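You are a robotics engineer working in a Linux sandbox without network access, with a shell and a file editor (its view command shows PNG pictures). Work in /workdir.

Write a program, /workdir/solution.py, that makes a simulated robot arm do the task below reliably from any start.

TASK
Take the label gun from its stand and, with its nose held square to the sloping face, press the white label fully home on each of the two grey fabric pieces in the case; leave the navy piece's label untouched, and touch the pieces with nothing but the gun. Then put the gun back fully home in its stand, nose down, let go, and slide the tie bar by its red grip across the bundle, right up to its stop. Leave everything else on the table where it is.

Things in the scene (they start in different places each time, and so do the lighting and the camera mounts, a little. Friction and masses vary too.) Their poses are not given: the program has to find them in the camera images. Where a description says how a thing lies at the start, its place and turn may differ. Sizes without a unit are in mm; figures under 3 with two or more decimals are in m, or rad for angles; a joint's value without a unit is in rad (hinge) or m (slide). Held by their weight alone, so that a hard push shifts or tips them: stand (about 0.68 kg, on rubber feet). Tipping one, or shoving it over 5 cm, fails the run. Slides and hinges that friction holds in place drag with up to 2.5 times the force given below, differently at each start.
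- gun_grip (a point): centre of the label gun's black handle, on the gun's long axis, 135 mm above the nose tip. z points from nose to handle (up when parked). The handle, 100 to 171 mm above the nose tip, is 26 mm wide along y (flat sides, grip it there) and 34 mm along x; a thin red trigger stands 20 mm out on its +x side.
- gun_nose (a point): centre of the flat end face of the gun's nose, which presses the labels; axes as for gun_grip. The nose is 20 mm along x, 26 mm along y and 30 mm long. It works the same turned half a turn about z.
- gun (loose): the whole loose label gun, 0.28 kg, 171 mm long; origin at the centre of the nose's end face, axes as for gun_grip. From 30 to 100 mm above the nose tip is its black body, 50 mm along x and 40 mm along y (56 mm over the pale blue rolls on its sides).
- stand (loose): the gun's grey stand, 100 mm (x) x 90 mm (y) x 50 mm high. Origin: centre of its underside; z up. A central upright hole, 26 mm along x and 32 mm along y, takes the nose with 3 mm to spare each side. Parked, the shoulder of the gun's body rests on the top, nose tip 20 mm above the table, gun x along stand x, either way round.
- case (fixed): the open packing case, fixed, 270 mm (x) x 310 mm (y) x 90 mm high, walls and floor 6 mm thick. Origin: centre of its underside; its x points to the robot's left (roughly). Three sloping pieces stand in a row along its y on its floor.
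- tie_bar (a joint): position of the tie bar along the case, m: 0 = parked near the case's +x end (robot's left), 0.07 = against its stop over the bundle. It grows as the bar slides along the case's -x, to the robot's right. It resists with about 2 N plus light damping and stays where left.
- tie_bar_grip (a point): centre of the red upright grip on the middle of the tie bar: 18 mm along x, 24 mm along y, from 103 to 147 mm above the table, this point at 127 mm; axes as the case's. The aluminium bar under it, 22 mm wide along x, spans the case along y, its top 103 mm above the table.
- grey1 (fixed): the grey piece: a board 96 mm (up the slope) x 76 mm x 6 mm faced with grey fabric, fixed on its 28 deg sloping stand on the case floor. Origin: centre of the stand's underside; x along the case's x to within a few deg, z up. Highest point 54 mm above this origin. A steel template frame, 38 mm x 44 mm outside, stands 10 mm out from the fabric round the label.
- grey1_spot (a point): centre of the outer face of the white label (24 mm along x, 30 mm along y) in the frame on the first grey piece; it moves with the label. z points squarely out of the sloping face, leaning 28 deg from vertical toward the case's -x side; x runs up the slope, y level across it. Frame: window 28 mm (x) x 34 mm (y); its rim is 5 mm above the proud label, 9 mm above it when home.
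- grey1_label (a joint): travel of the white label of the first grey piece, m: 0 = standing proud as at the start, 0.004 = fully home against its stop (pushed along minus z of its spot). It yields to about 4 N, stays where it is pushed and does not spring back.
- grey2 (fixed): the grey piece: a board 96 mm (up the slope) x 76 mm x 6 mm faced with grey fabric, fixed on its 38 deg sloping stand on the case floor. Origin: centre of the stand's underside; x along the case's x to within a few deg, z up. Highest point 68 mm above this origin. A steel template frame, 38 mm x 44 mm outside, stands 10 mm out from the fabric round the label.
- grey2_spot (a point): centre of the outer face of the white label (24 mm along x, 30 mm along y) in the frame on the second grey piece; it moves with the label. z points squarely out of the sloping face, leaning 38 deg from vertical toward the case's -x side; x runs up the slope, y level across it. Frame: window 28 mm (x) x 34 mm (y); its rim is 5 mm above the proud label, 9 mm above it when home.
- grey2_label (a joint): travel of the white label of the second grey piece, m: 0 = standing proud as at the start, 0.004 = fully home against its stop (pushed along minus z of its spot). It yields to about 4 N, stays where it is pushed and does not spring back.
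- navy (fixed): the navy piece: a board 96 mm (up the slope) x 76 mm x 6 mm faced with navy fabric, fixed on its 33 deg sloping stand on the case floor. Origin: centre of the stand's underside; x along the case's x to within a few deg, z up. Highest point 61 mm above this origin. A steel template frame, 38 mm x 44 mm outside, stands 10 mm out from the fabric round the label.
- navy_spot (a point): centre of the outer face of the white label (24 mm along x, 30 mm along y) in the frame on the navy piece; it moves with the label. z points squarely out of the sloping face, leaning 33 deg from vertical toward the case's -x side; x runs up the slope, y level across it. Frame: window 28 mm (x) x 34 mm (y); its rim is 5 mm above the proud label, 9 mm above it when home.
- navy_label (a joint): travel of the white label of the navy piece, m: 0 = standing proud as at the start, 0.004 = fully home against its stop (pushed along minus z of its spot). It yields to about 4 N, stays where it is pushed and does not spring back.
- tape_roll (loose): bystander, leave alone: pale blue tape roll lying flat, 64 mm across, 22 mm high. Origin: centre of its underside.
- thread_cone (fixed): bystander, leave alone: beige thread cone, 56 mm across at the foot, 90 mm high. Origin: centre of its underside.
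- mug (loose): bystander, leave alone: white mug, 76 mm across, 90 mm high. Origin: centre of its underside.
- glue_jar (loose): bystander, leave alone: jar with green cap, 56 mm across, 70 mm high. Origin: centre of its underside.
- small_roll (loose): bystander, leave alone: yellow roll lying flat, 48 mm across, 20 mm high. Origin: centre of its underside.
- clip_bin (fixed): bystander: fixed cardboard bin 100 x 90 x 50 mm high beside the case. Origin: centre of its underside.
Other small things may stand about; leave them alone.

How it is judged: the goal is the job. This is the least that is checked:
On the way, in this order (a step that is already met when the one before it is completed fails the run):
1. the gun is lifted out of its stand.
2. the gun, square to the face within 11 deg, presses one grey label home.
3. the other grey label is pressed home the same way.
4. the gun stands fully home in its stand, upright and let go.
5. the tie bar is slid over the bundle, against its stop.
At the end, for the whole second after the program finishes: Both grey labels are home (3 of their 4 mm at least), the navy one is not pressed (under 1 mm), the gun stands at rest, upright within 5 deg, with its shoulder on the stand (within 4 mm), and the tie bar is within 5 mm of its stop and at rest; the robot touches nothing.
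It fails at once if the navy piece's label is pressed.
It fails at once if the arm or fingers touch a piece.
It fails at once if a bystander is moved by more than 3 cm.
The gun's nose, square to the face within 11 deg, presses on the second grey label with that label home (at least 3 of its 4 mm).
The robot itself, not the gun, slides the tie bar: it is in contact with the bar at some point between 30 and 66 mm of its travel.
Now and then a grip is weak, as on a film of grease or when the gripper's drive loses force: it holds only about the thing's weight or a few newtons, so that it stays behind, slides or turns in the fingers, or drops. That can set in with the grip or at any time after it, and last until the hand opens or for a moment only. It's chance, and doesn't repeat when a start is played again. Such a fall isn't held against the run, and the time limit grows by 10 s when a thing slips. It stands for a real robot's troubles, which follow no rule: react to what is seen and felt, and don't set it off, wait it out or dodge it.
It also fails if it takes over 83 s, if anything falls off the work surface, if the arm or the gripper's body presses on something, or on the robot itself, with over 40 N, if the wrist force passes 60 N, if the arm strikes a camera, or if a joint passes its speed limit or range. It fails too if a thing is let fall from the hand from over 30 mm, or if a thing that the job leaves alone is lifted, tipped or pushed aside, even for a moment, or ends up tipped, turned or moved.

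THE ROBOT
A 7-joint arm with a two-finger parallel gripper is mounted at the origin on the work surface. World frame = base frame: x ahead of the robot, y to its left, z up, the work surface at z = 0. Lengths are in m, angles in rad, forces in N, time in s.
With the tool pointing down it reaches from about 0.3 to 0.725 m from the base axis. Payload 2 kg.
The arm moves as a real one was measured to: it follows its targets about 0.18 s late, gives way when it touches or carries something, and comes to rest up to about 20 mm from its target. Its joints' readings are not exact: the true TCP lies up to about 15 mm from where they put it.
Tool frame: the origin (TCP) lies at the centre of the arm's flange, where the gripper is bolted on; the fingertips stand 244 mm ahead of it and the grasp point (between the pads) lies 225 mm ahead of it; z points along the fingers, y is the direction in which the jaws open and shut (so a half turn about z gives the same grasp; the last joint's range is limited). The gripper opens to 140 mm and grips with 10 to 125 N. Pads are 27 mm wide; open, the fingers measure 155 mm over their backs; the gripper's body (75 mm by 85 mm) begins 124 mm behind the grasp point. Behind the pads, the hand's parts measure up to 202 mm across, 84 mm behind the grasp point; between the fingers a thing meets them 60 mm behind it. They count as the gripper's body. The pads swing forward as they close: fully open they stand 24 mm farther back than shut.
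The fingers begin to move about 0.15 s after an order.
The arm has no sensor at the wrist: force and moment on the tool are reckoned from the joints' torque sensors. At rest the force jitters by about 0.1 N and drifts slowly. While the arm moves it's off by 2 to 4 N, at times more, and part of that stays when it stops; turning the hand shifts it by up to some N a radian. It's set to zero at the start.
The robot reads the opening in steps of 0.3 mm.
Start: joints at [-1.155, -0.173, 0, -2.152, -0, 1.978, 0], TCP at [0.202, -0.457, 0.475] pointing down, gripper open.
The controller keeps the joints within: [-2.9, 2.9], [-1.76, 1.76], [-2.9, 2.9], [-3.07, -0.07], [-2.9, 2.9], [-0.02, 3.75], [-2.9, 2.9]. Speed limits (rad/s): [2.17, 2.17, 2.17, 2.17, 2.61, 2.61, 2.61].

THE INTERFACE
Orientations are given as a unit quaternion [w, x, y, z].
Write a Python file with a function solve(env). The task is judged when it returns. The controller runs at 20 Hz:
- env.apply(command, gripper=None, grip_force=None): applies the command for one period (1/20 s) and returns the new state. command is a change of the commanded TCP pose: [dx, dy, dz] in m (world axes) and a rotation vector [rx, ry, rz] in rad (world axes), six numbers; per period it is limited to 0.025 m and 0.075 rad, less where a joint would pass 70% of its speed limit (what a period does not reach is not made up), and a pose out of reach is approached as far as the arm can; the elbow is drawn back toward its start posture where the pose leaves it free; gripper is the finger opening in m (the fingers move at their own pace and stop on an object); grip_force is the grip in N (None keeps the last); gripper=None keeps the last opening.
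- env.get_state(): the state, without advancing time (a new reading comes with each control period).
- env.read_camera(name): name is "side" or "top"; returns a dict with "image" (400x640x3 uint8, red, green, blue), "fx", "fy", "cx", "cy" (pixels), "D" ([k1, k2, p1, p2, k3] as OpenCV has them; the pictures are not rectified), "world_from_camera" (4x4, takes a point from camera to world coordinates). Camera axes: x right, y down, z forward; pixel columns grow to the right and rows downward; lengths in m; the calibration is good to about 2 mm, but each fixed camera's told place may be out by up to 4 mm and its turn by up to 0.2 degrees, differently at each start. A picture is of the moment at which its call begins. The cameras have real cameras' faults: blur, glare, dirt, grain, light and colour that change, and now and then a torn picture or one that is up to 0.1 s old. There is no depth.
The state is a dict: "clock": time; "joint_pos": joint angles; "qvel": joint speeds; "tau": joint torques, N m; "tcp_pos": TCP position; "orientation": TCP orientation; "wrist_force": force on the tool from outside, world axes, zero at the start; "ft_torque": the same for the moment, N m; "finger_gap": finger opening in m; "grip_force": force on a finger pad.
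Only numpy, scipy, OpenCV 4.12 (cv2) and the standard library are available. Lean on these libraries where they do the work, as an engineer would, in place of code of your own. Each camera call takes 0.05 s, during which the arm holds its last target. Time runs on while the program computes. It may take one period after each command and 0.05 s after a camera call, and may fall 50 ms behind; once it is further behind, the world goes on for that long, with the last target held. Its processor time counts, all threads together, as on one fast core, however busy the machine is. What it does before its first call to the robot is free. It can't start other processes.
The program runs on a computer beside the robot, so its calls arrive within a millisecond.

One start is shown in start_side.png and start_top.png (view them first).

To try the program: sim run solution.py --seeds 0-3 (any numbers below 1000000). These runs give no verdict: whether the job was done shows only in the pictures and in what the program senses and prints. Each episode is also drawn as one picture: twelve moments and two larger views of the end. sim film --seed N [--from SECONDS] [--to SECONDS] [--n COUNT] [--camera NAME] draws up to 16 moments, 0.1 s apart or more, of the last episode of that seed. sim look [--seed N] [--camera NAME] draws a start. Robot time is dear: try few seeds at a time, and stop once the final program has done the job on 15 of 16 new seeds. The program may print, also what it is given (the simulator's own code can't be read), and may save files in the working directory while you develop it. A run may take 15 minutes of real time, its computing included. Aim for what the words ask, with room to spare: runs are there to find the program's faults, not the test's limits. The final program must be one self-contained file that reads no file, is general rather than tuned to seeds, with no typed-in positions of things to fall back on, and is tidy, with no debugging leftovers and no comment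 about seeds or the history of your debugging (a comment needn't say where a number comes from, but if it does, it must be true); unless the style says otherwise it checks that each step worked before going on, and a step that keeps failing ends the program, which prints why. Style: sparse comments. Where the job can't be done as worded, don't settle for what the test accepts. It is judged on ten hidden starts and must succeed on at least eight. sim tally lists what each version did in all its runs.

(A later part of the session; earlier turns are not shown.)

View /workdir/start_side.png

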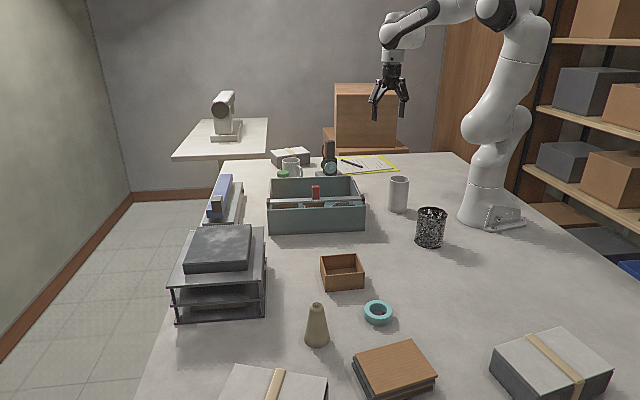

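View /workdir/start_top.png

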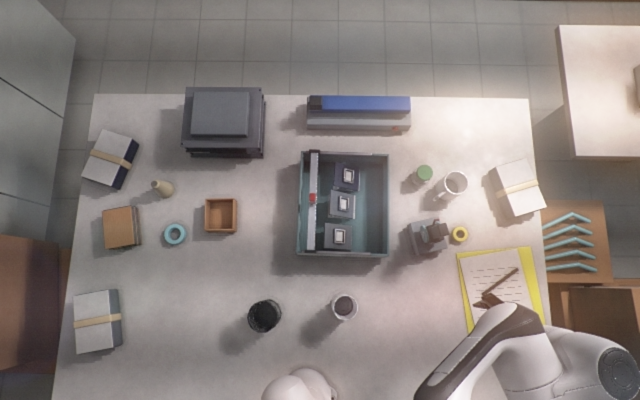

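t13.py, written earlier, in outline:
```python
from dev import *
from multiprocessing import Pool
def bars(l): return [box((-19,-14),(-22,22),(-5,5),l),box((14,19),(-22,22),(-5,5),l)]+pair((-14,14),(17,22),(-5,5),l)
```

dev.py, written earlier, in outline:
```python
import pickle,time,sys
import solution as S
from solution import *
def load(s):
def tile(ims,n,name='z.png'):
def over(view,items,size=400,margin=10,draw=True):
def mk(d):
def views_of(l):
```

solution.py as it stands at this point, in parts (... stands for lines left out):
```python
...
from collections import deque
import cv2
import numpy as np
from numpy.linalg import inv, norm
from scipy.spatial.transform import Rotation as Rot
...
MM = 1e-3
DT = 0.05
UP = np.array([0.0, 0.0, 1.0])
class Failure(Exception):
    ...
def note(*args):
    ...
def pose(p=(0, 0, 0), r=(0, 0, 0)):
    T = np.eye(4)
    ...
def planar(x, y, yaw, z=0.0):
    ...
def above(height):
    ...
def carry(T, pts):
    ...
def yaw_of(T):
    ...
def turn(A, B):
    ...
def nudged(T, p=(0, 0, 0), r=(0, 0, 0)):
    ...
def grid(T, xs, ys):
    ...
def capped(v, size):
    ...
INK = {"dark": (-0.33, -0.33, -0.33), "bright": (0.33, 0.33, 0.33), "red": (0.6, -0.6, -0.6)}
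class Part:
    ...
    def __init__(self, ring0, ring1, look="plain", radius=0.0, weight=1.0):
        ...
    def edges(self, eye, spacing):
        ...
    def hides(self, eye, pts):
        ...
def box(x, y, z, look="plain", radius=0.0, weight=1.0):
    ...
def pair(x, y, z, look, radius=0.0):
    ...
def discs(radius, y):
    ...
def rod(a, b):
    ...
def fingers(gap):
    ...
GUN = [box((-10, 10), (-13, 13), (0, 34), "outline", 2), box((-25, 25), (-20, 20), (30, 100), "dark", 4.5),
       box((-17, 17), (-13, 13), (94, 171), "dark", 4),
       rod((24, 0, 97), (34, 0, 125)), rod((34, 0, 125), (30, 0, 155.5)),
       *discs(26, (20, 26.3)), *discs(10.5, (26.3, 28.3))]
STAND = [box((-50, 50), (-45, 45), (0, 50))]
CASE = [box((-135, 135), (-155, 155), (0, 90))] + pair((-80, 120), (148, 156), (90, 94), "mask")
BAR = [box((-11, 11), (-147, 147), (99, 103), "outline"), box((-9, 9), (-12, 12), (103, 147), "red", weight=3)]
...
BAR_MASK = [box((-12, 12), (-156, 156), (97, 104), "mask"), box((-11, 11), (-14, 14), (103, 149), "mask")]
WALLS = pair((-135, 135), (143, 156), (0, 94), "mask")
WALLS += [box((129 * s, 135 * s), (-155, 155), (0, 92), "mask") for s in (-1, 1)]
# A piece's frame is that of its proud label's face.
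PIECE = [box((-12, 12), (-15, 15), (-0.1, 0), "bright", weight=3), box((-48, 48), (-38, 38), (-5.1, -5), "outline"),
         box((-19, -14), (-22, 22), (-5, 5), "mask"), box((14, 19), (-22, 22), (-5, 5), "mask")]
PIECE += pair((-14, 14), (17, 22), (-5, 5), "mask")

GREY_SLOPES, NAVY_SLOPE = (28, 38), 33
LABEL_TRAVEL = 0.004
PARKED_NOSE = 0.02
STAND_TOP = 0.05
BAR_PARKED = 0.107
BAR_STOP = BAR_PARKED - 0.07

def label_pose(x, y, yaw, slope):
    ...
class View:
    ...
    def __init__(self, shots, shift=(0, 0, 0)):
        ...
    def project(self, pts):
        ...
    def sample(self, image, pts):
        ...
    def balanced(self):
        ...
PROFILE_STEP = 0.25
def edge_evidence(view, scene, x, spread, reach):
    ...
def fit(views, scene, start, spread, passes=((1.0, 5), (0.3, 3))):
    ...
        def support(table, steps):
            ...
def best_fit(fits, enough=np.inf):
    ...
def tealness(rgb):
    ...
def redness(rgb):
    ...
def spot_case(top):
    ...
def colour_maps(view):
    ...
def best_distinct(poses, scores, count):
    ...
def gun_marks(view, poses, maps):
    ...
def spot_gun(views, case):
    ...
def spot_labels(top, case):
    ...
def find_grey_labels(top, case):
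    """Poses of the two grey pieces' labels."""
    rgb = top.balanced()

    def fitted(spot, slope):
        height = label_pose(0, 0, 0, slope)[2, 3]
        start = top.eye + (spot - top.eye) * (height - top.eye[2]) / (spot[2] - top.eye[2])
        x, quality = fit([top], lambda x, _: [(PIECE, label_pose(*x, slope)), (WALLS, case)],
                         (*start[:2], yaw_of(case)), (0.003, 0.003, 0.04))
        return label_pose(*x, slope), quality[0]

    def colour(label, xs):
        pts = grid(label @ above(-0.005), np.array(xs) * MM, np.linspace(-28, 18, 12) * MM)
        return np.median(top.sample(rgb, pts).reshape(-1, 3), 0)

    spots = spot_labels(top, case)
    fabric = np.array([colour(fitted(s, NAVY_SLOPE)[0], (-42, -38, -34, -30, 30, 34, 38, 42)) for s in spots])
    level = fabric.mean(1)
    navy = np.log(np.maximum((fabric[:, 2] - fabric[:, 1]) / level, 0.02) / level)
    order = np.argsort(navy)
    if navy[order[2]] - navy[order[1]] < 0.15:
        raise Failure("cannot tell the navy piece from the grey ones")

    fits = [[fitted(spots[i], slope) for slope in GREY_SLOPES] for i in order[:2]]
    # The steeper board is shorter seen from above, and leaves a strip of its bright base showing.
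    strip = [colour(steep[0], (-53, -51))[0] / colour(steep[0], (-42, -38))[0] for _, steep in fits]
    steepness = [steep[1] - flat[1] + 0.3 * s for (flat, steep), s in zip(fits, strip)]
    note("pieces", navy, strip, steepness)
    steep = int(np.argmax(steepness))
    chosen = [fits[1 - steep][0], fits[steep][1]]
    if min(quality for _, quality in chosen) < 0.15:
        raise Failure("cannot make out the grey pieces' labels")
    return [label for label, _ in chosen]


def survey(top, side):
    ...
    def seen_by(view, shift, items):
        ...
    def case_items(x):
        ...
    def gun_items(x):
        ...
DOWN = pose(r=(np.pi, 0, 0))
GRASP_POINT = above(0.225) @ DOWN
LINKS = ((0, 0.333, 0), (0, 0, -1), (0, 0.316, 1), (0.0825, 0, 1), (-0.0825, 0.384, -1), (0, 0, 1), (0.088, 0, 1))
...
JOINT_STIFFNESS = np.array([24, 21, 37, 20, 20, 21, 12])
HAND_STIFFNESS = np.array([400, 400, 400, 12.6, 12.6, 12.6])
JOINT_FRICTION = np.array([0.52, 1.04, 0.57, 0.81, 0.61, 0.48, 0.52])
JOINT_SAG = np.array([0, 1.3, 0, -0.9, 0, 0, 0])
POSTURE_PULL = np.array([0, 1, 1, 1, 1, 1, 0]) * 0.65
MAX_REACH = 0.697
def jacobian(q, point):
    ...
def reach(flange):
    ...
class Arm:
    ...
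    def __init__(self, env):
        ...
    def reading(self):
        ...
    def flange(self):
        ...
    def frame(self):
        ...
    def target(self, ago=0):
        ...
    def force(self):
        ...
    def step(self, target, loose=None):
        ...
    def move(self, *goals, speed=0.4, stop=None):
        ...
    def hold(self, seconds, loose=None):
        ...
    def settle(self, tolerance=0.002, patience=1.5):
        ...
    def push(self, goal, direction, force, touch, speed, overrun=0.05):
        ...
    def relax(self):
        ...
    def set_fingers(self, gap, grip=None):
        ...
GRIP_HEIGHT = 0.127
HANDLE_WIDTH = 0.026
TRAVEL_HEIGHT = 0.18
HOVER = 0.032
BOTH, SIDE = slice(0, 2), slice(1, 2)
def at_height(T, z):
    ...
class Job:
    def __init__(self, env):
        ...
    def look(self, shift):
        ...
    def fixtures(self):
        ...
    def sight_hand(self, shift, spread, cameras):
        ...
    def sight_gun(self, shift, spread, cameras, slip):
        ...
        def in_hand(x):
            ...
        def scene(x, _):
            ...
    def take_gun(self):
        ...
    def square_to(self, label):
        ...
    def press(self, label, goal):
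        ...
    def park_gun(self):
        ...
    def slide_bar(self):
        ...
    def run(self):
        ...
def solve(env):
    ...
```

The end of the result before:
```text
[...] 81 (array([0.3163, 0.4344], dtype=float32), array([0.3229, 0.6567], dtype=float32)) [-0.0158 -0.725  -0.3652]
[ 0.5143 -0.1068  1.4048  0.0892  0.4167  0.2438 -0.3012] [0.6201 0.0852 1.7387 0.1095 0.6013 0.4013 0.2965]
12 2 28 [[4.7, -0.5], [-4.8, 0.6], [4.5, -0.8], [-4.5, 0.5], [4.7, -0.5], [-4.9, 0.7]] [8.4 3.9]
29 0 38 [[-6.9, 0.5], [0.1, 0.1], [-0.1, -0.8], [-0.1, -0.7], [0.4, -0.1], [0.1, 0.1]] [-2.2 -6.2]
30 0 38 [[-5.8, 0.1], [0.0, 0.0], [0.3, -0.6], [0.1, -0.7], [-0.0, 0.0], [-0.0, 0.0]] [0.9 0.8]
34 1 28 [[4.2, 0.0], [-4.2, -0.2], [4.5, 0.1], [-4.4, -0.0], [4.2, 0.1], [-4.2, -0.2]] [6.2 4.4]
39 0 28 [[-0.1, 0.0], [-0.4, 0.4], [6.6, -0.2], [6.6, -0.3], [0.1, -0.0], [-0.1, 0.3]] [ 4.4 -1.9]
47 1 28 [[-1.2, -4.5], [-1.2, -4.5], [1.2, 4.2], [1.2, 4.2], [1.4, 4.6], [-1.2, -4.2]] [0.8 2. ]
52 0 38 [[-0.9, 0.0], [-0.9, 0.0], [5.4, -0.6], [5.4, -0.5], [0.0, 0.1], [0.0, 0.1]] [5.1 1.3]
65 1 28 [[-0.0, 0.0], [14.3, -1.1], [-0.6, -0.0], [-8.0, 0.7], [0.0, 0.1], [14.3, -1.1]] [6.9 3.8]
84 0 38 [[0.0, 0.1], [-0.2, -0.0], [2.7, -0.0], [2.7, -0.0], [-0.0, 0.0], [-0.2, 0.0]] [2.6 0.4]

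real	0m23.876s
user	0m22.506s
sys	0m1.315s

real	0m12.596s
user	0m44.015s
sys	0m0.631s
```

```bash
cd /workdir; cat > t15.py <<'E'
from t13 import *
O=pickle.load(open('O.pkl','rb'));ims=[]
for s,i,sl in ((12,2,28),(34,1,28),(47,1,28),(65,1,28),(13,0,38),(39,0,28)):
    top,_=load(s)
    for n in MODELS:
        for k in (0,1):
            x,q=O[s][n,i,sl][k];im=over(top,[(MODELS['a'],label_pose(*x,sl))],300,5);cv2.putText(im,f'{s} {n} {q[0]:.2f}',(3,15),0,.6,(0,0,255),2);ims.append(im)
tile(ims,6)
E
python3 t15.py
```

View /workdir/z.png

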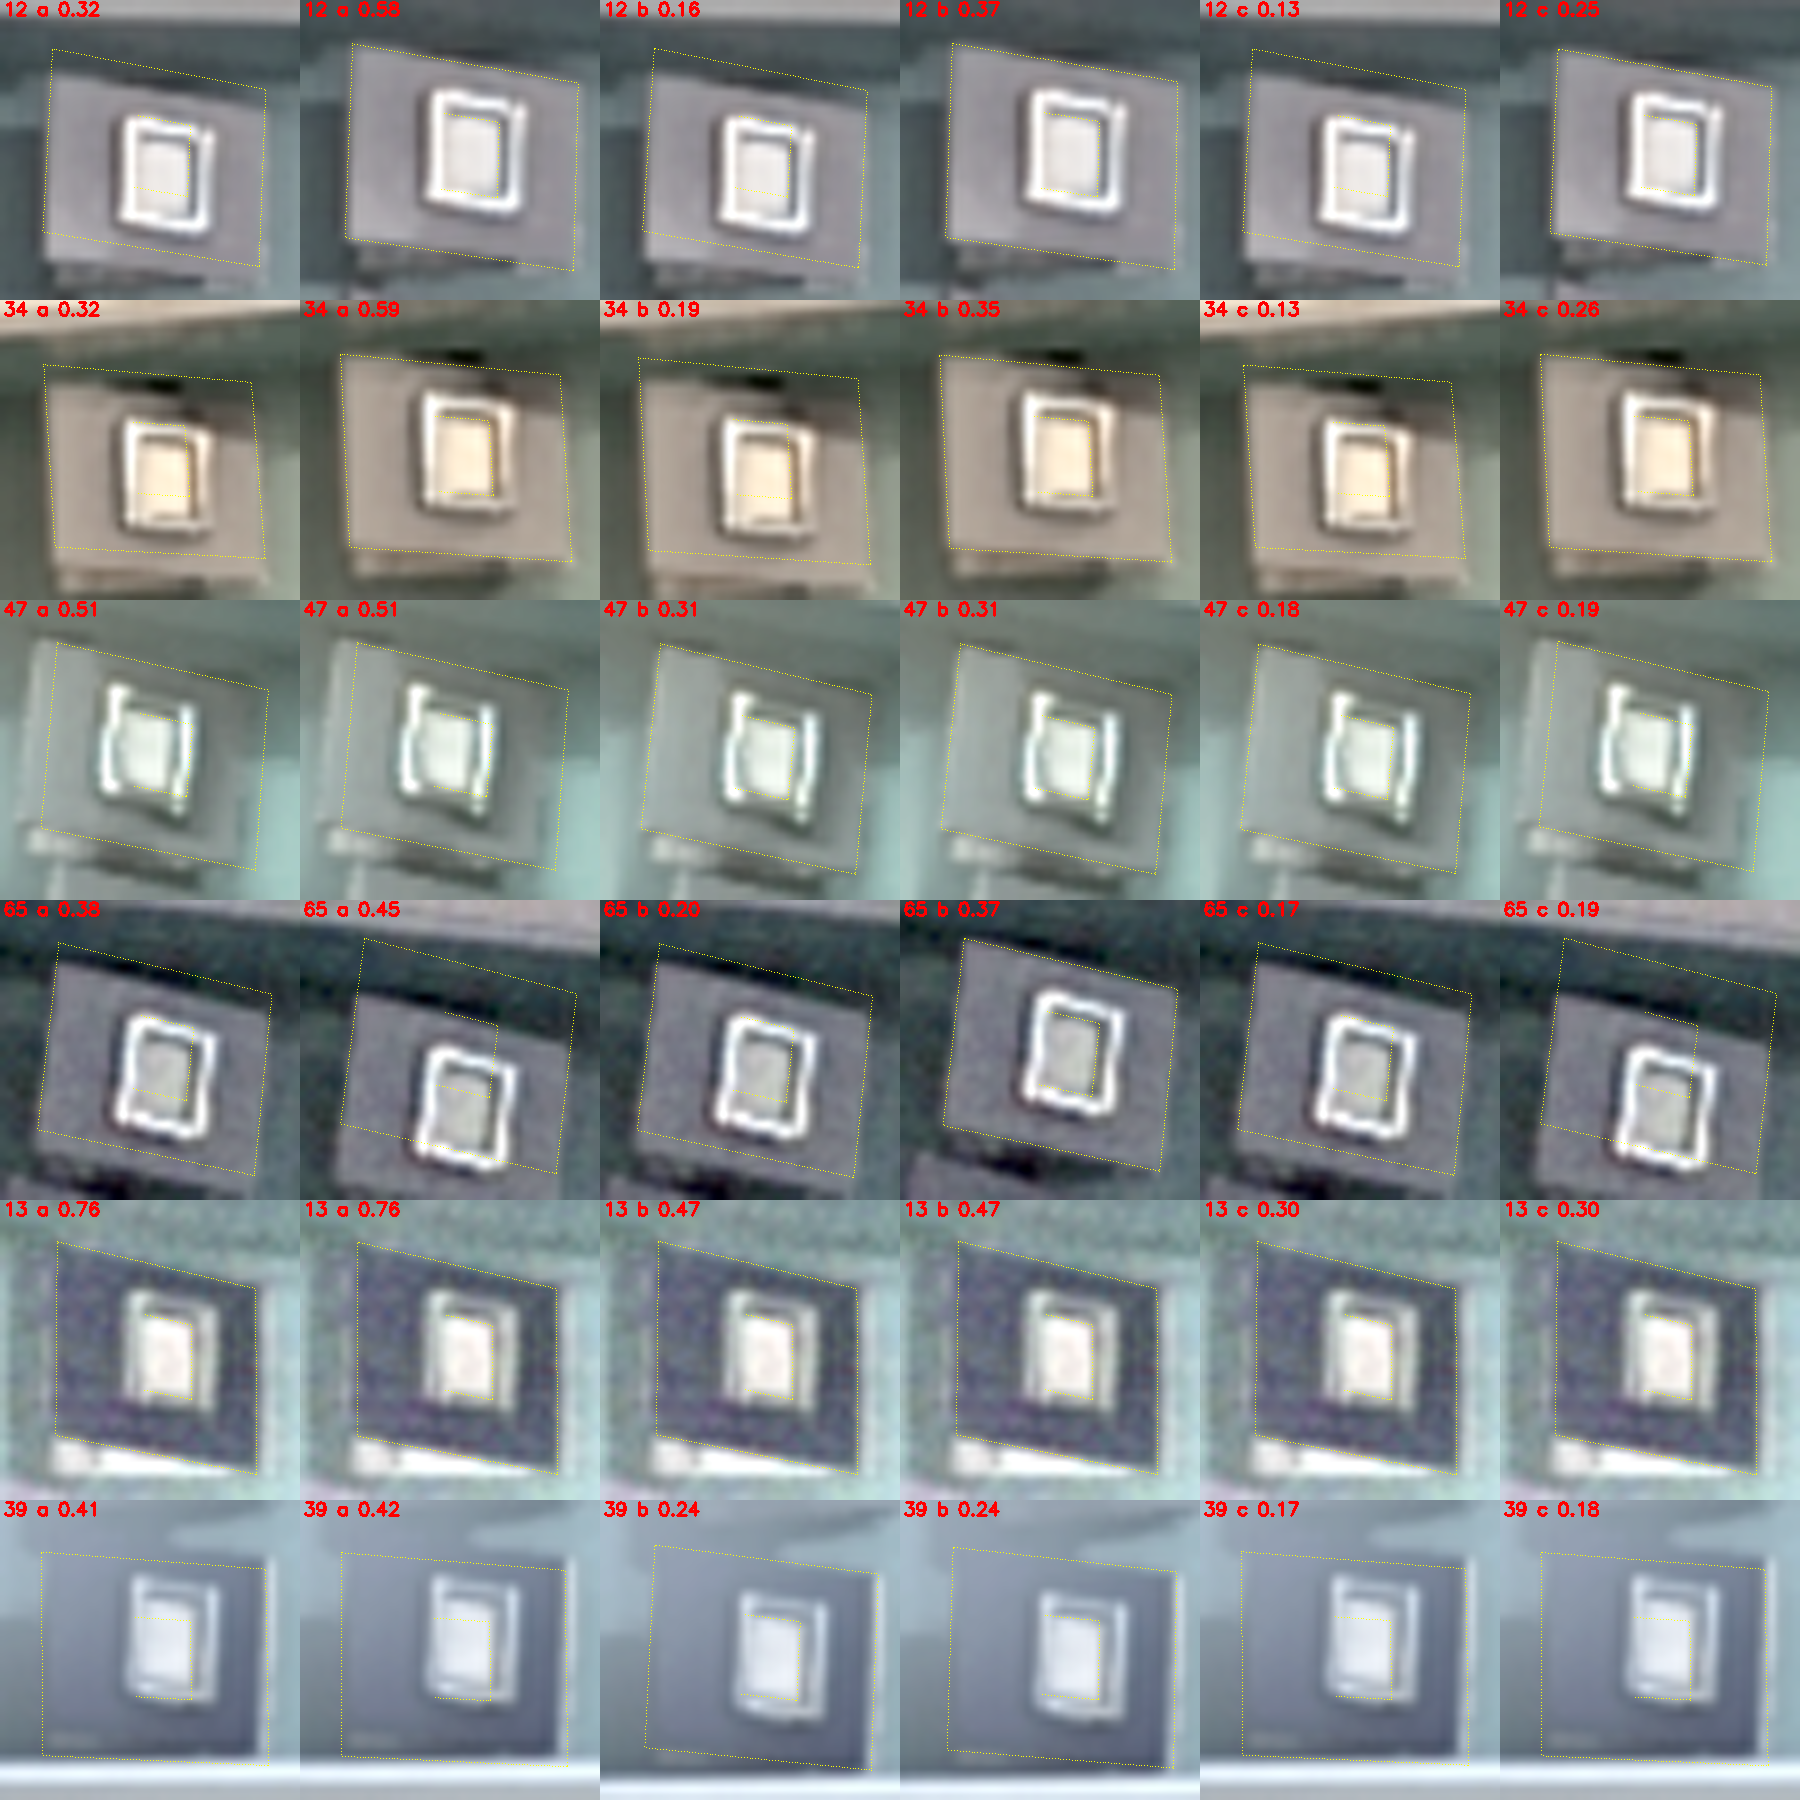

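```bash
cd /workdir; python3 - <<'E'
s=open('solution.py').read()
a=s.index('PIECE = [');b=s.index('GREY_SLOPES,')
s=s[:a]+'''PIECE = [box((-12, 12), (-15, 15), (-0.1, 0), "bright", weight=2), box((-48, 48), (-38, 38), (-5.1, -5), "outline"),
         box((-19, -14), (-22, 22), (-5, 5), "outline"), box((14, 19), (-22, 22), (-5, 5), "outline"),
         *pair((-14, 14), (17, 22), (-5, 5), "outline")]

'''+s[b:]
s=s.replace('''        x, quality = fit([top], lambda x, _: [(PIECE, label_pose(*x, slope)), (WALLS, case)],
                         (*start[:2], yaw_of(case)), (0.003, 0.003, 0.04))
''','''        x, quality = best_fit(fit([top], lambda x, _: [(PIECE, label_pose(*x, slope)), (WALLS, case)],
                                  (start[0] + d, start[1], yaw_of(case)), (0.004, 0.004, 0.04), ((0.7, 4), (0.25, 3)))
                              for d in (0, -0.006, 0.006))
''').replace("0.3 * s for","0.2 * s for").replace('note("pieces", navy,','note("pieces", navy, fabric, spots,')
open('solution.py','w').write(s)
E
cat > t16.py <<'E'
from dev import *
from multiprocessing import Pool
R=pickle.load(open('sv.pkl','rb'))
def one(s):
    N=[];S.note=lambda tag,*a:N.append(a) if tag=='pieces' else 0
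    top,_=load(s);case=R[s]['r'][0]
    try:L=find_grey_labels(top,case)
    except Failure as f: print(s,f);L=[]
    im=over(top,[(PIECE,l) for l in L] or [(BAR,case)],300,5)
    whole=over(top,[([box((-60,60),(-130,130),(40,41),'outline')],case)],300,0,False)[:,70:230]
    return N[0] if N else None,[over(top,[(PIECE,l)],150,3) for l in L],whole
with Pool(4) as p:O=p.map(one,range(88))
nm=np.array([np.diff(np.sort(o[0][0]))[1] if o[0] else 0 for o in O]);sm=np.array([abs(np.diff(o[0][4])[0]) if o[0] else 0 for o in O])
ims=[]
for s in np.argsort(nm)[:12]:
    print(s,nm[s],*( [O[s][0][0],O[s][0][1].round(2).tolist(),np.array(O[s][0][2])[:,0]] if O[s][0] else []));im=O[s][2].copy();cv2.putText(im,str(s),(3,15),0,.6,(0,0,255),2);ims.append(im)
tile(ims,12,'z2.png')
print([(int(s),round(float(sm[s]),2)) for s in np.argsort(sm)[:12]])
ims=[]
for s,o in enumerate(O):
    for im in o[1]: cv2.putText(im,str(s),(3,12),0,.4,(0,0,255),1);ims.append(im)
tile(ims,14)
E
export OMP_NUM_THREADS=1 OPENBLAS_NUM_THREADS=1; time python3 t16.py
```

View /workdir/z.png

View /workdir/z2.png

```text
65 0.46894026 [-1.2913 -1.7603 -1.8385] [[0.49000000953674316, 0.5, 0.5699999928474426], [0.6100000143051147, 0.6600000262260437, 0.7400000095367432], [0.6200000047683716, 0.6499999761581421, 0.7200000286102295]] [0.5303 0.6339 0.4319]
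22 0.48863316 [-1.4309 -0.7189 -1.2075] [[0.41999998688697815, 0.4399999976158142, 0.49000000953674316], [0.27000001072883606, 0.30000001192092896, 0.3400000035762787], [0.36000001430511475, 0.3700000047683716, 0.4099999964237213]] [0.6744 0.4823 0.5814]
12 0.5756471 [-1.6438 -2.2609 -2.2195] [[0.5699999928474426, 0.5600000023841858, 0.6299999952316284], [0.6499999761581421, 0.6399999856948853, 0.6899999976158142], [0.6700000166893005, 0.6600000262260437, 0.7099999785423279]] [0.5619 0.468  0.6711]
52 0.90081096 [-0.7774 -1.6782 -1.7476] [[0.38999998569488525, 0.3799999952316284, 0.44999998807907104], [0.6299999952316284, 0.6299999952316284, 0.7099999785423279], [0.6499999761581421, 0.6399999856948853, 0.7200000286102295]] [0.4786 0.5736 0.6714]
69 0.9423772 [-0.8967 -1.839  -1.9796] [[0.46000000834465027, 0.4399999976158142, 0.5400000214576721], [0.6100000143051147, 0.6399999856948853, 0.7099999785423279], [0.6100000143051147, 0.6600000262260437, 0.7200000286102295]] [0.5315 0.6271 0.4393]
53 0.98100364 [-0.861  -1.842  -2.1056] [[0.3799999952316284, 0.38999998569488525, 0.4699999988079071], [0.5699999928474426, 0.5799999833106995, 0.6399999856948853], [0.6200000047683716, 0.6399999856948853, 0.6899999976158142]] [0.5435 0.6362 0.4442]
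73 1.0471218 [-0.9397 -2.1141 -1.9868] [[0.44999998807907104, 0.44999998807907104, 0.550000011920929], [0.6100000143051147, 0.6299999952316284, 0.6800000071525574], [0.5699999928474426, 0.5799999833106995, 0.6299999952316284]] [0.6228 0.5353 0.4367]
32 1.1402252 [-0.4911 -1.6313 -2.0672] [[0.25, 0.23999999463558197, 0.2800000011920929], [0.3400000035762787, 0.3400000035762787, 0.3700000047683716], [0.5, 0.5199999809265137, 0.5600000023841858]] [0.5961 0.6923 0.5004]
72 1.2195556 [-0.6992 -2.355  -1.9187] [[0.27000001072883606, 0.30000001192092896, 0.3400000035762787], [0.4399999976158142, 0.4699999988079071, 0.49000000953674316], [0.3799999952316284, 0.4099999964237213, 0.4399999976158142]] [0.6085 0.5158 0.7082]
41 1.2225161 [-0.449  -1.6715 -1.693 ] [[0.3400000035762787, 0.33000001311302185, 0.41999998688697815], [0.5699999928474426, 0.5699999928474426, 0.6299999952316284], [0.5799999833106995, 0.5799999833106995, 0.6499999761581421]] [0.689  0.4992 0.5909]
19 1.2913063 [-1.0582 -2.3495 -2.4453] [[0.3799999952316284, 0.4000000059604645, 0.46000000834465027], [0.6399999856948853, 0.6800000071525574, 0.7300000190734863], [0.6499999761581421, 0.699999988079071, 0.7400000095367432]] [0.4832 0.668  0.5758]
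68 1.3376698 [-0.7358 -2.0735 -2.1159] [[0.3700000047683716, 0.4000000059604645, 0.47999998927116394], [0.6899999976158142, 0.7200000286102295, 0.7799999713897705], [0.6700000166893005, 0.699999988079071, 0.7599999904632568]] [0.6736 0.4883 0.5811]
[(72, 0.04), (49, 0.08), (29, 0.1), (63, 0.11), (64, 0.14), (13, 0.14), (31, 0.15), (32, 0.16), (35, 0.16), (18, 0.17), (87, 0.17), (21, 0.17)]

real	0m5.406s
user	0m18.082s
sys	0m0.523s
```

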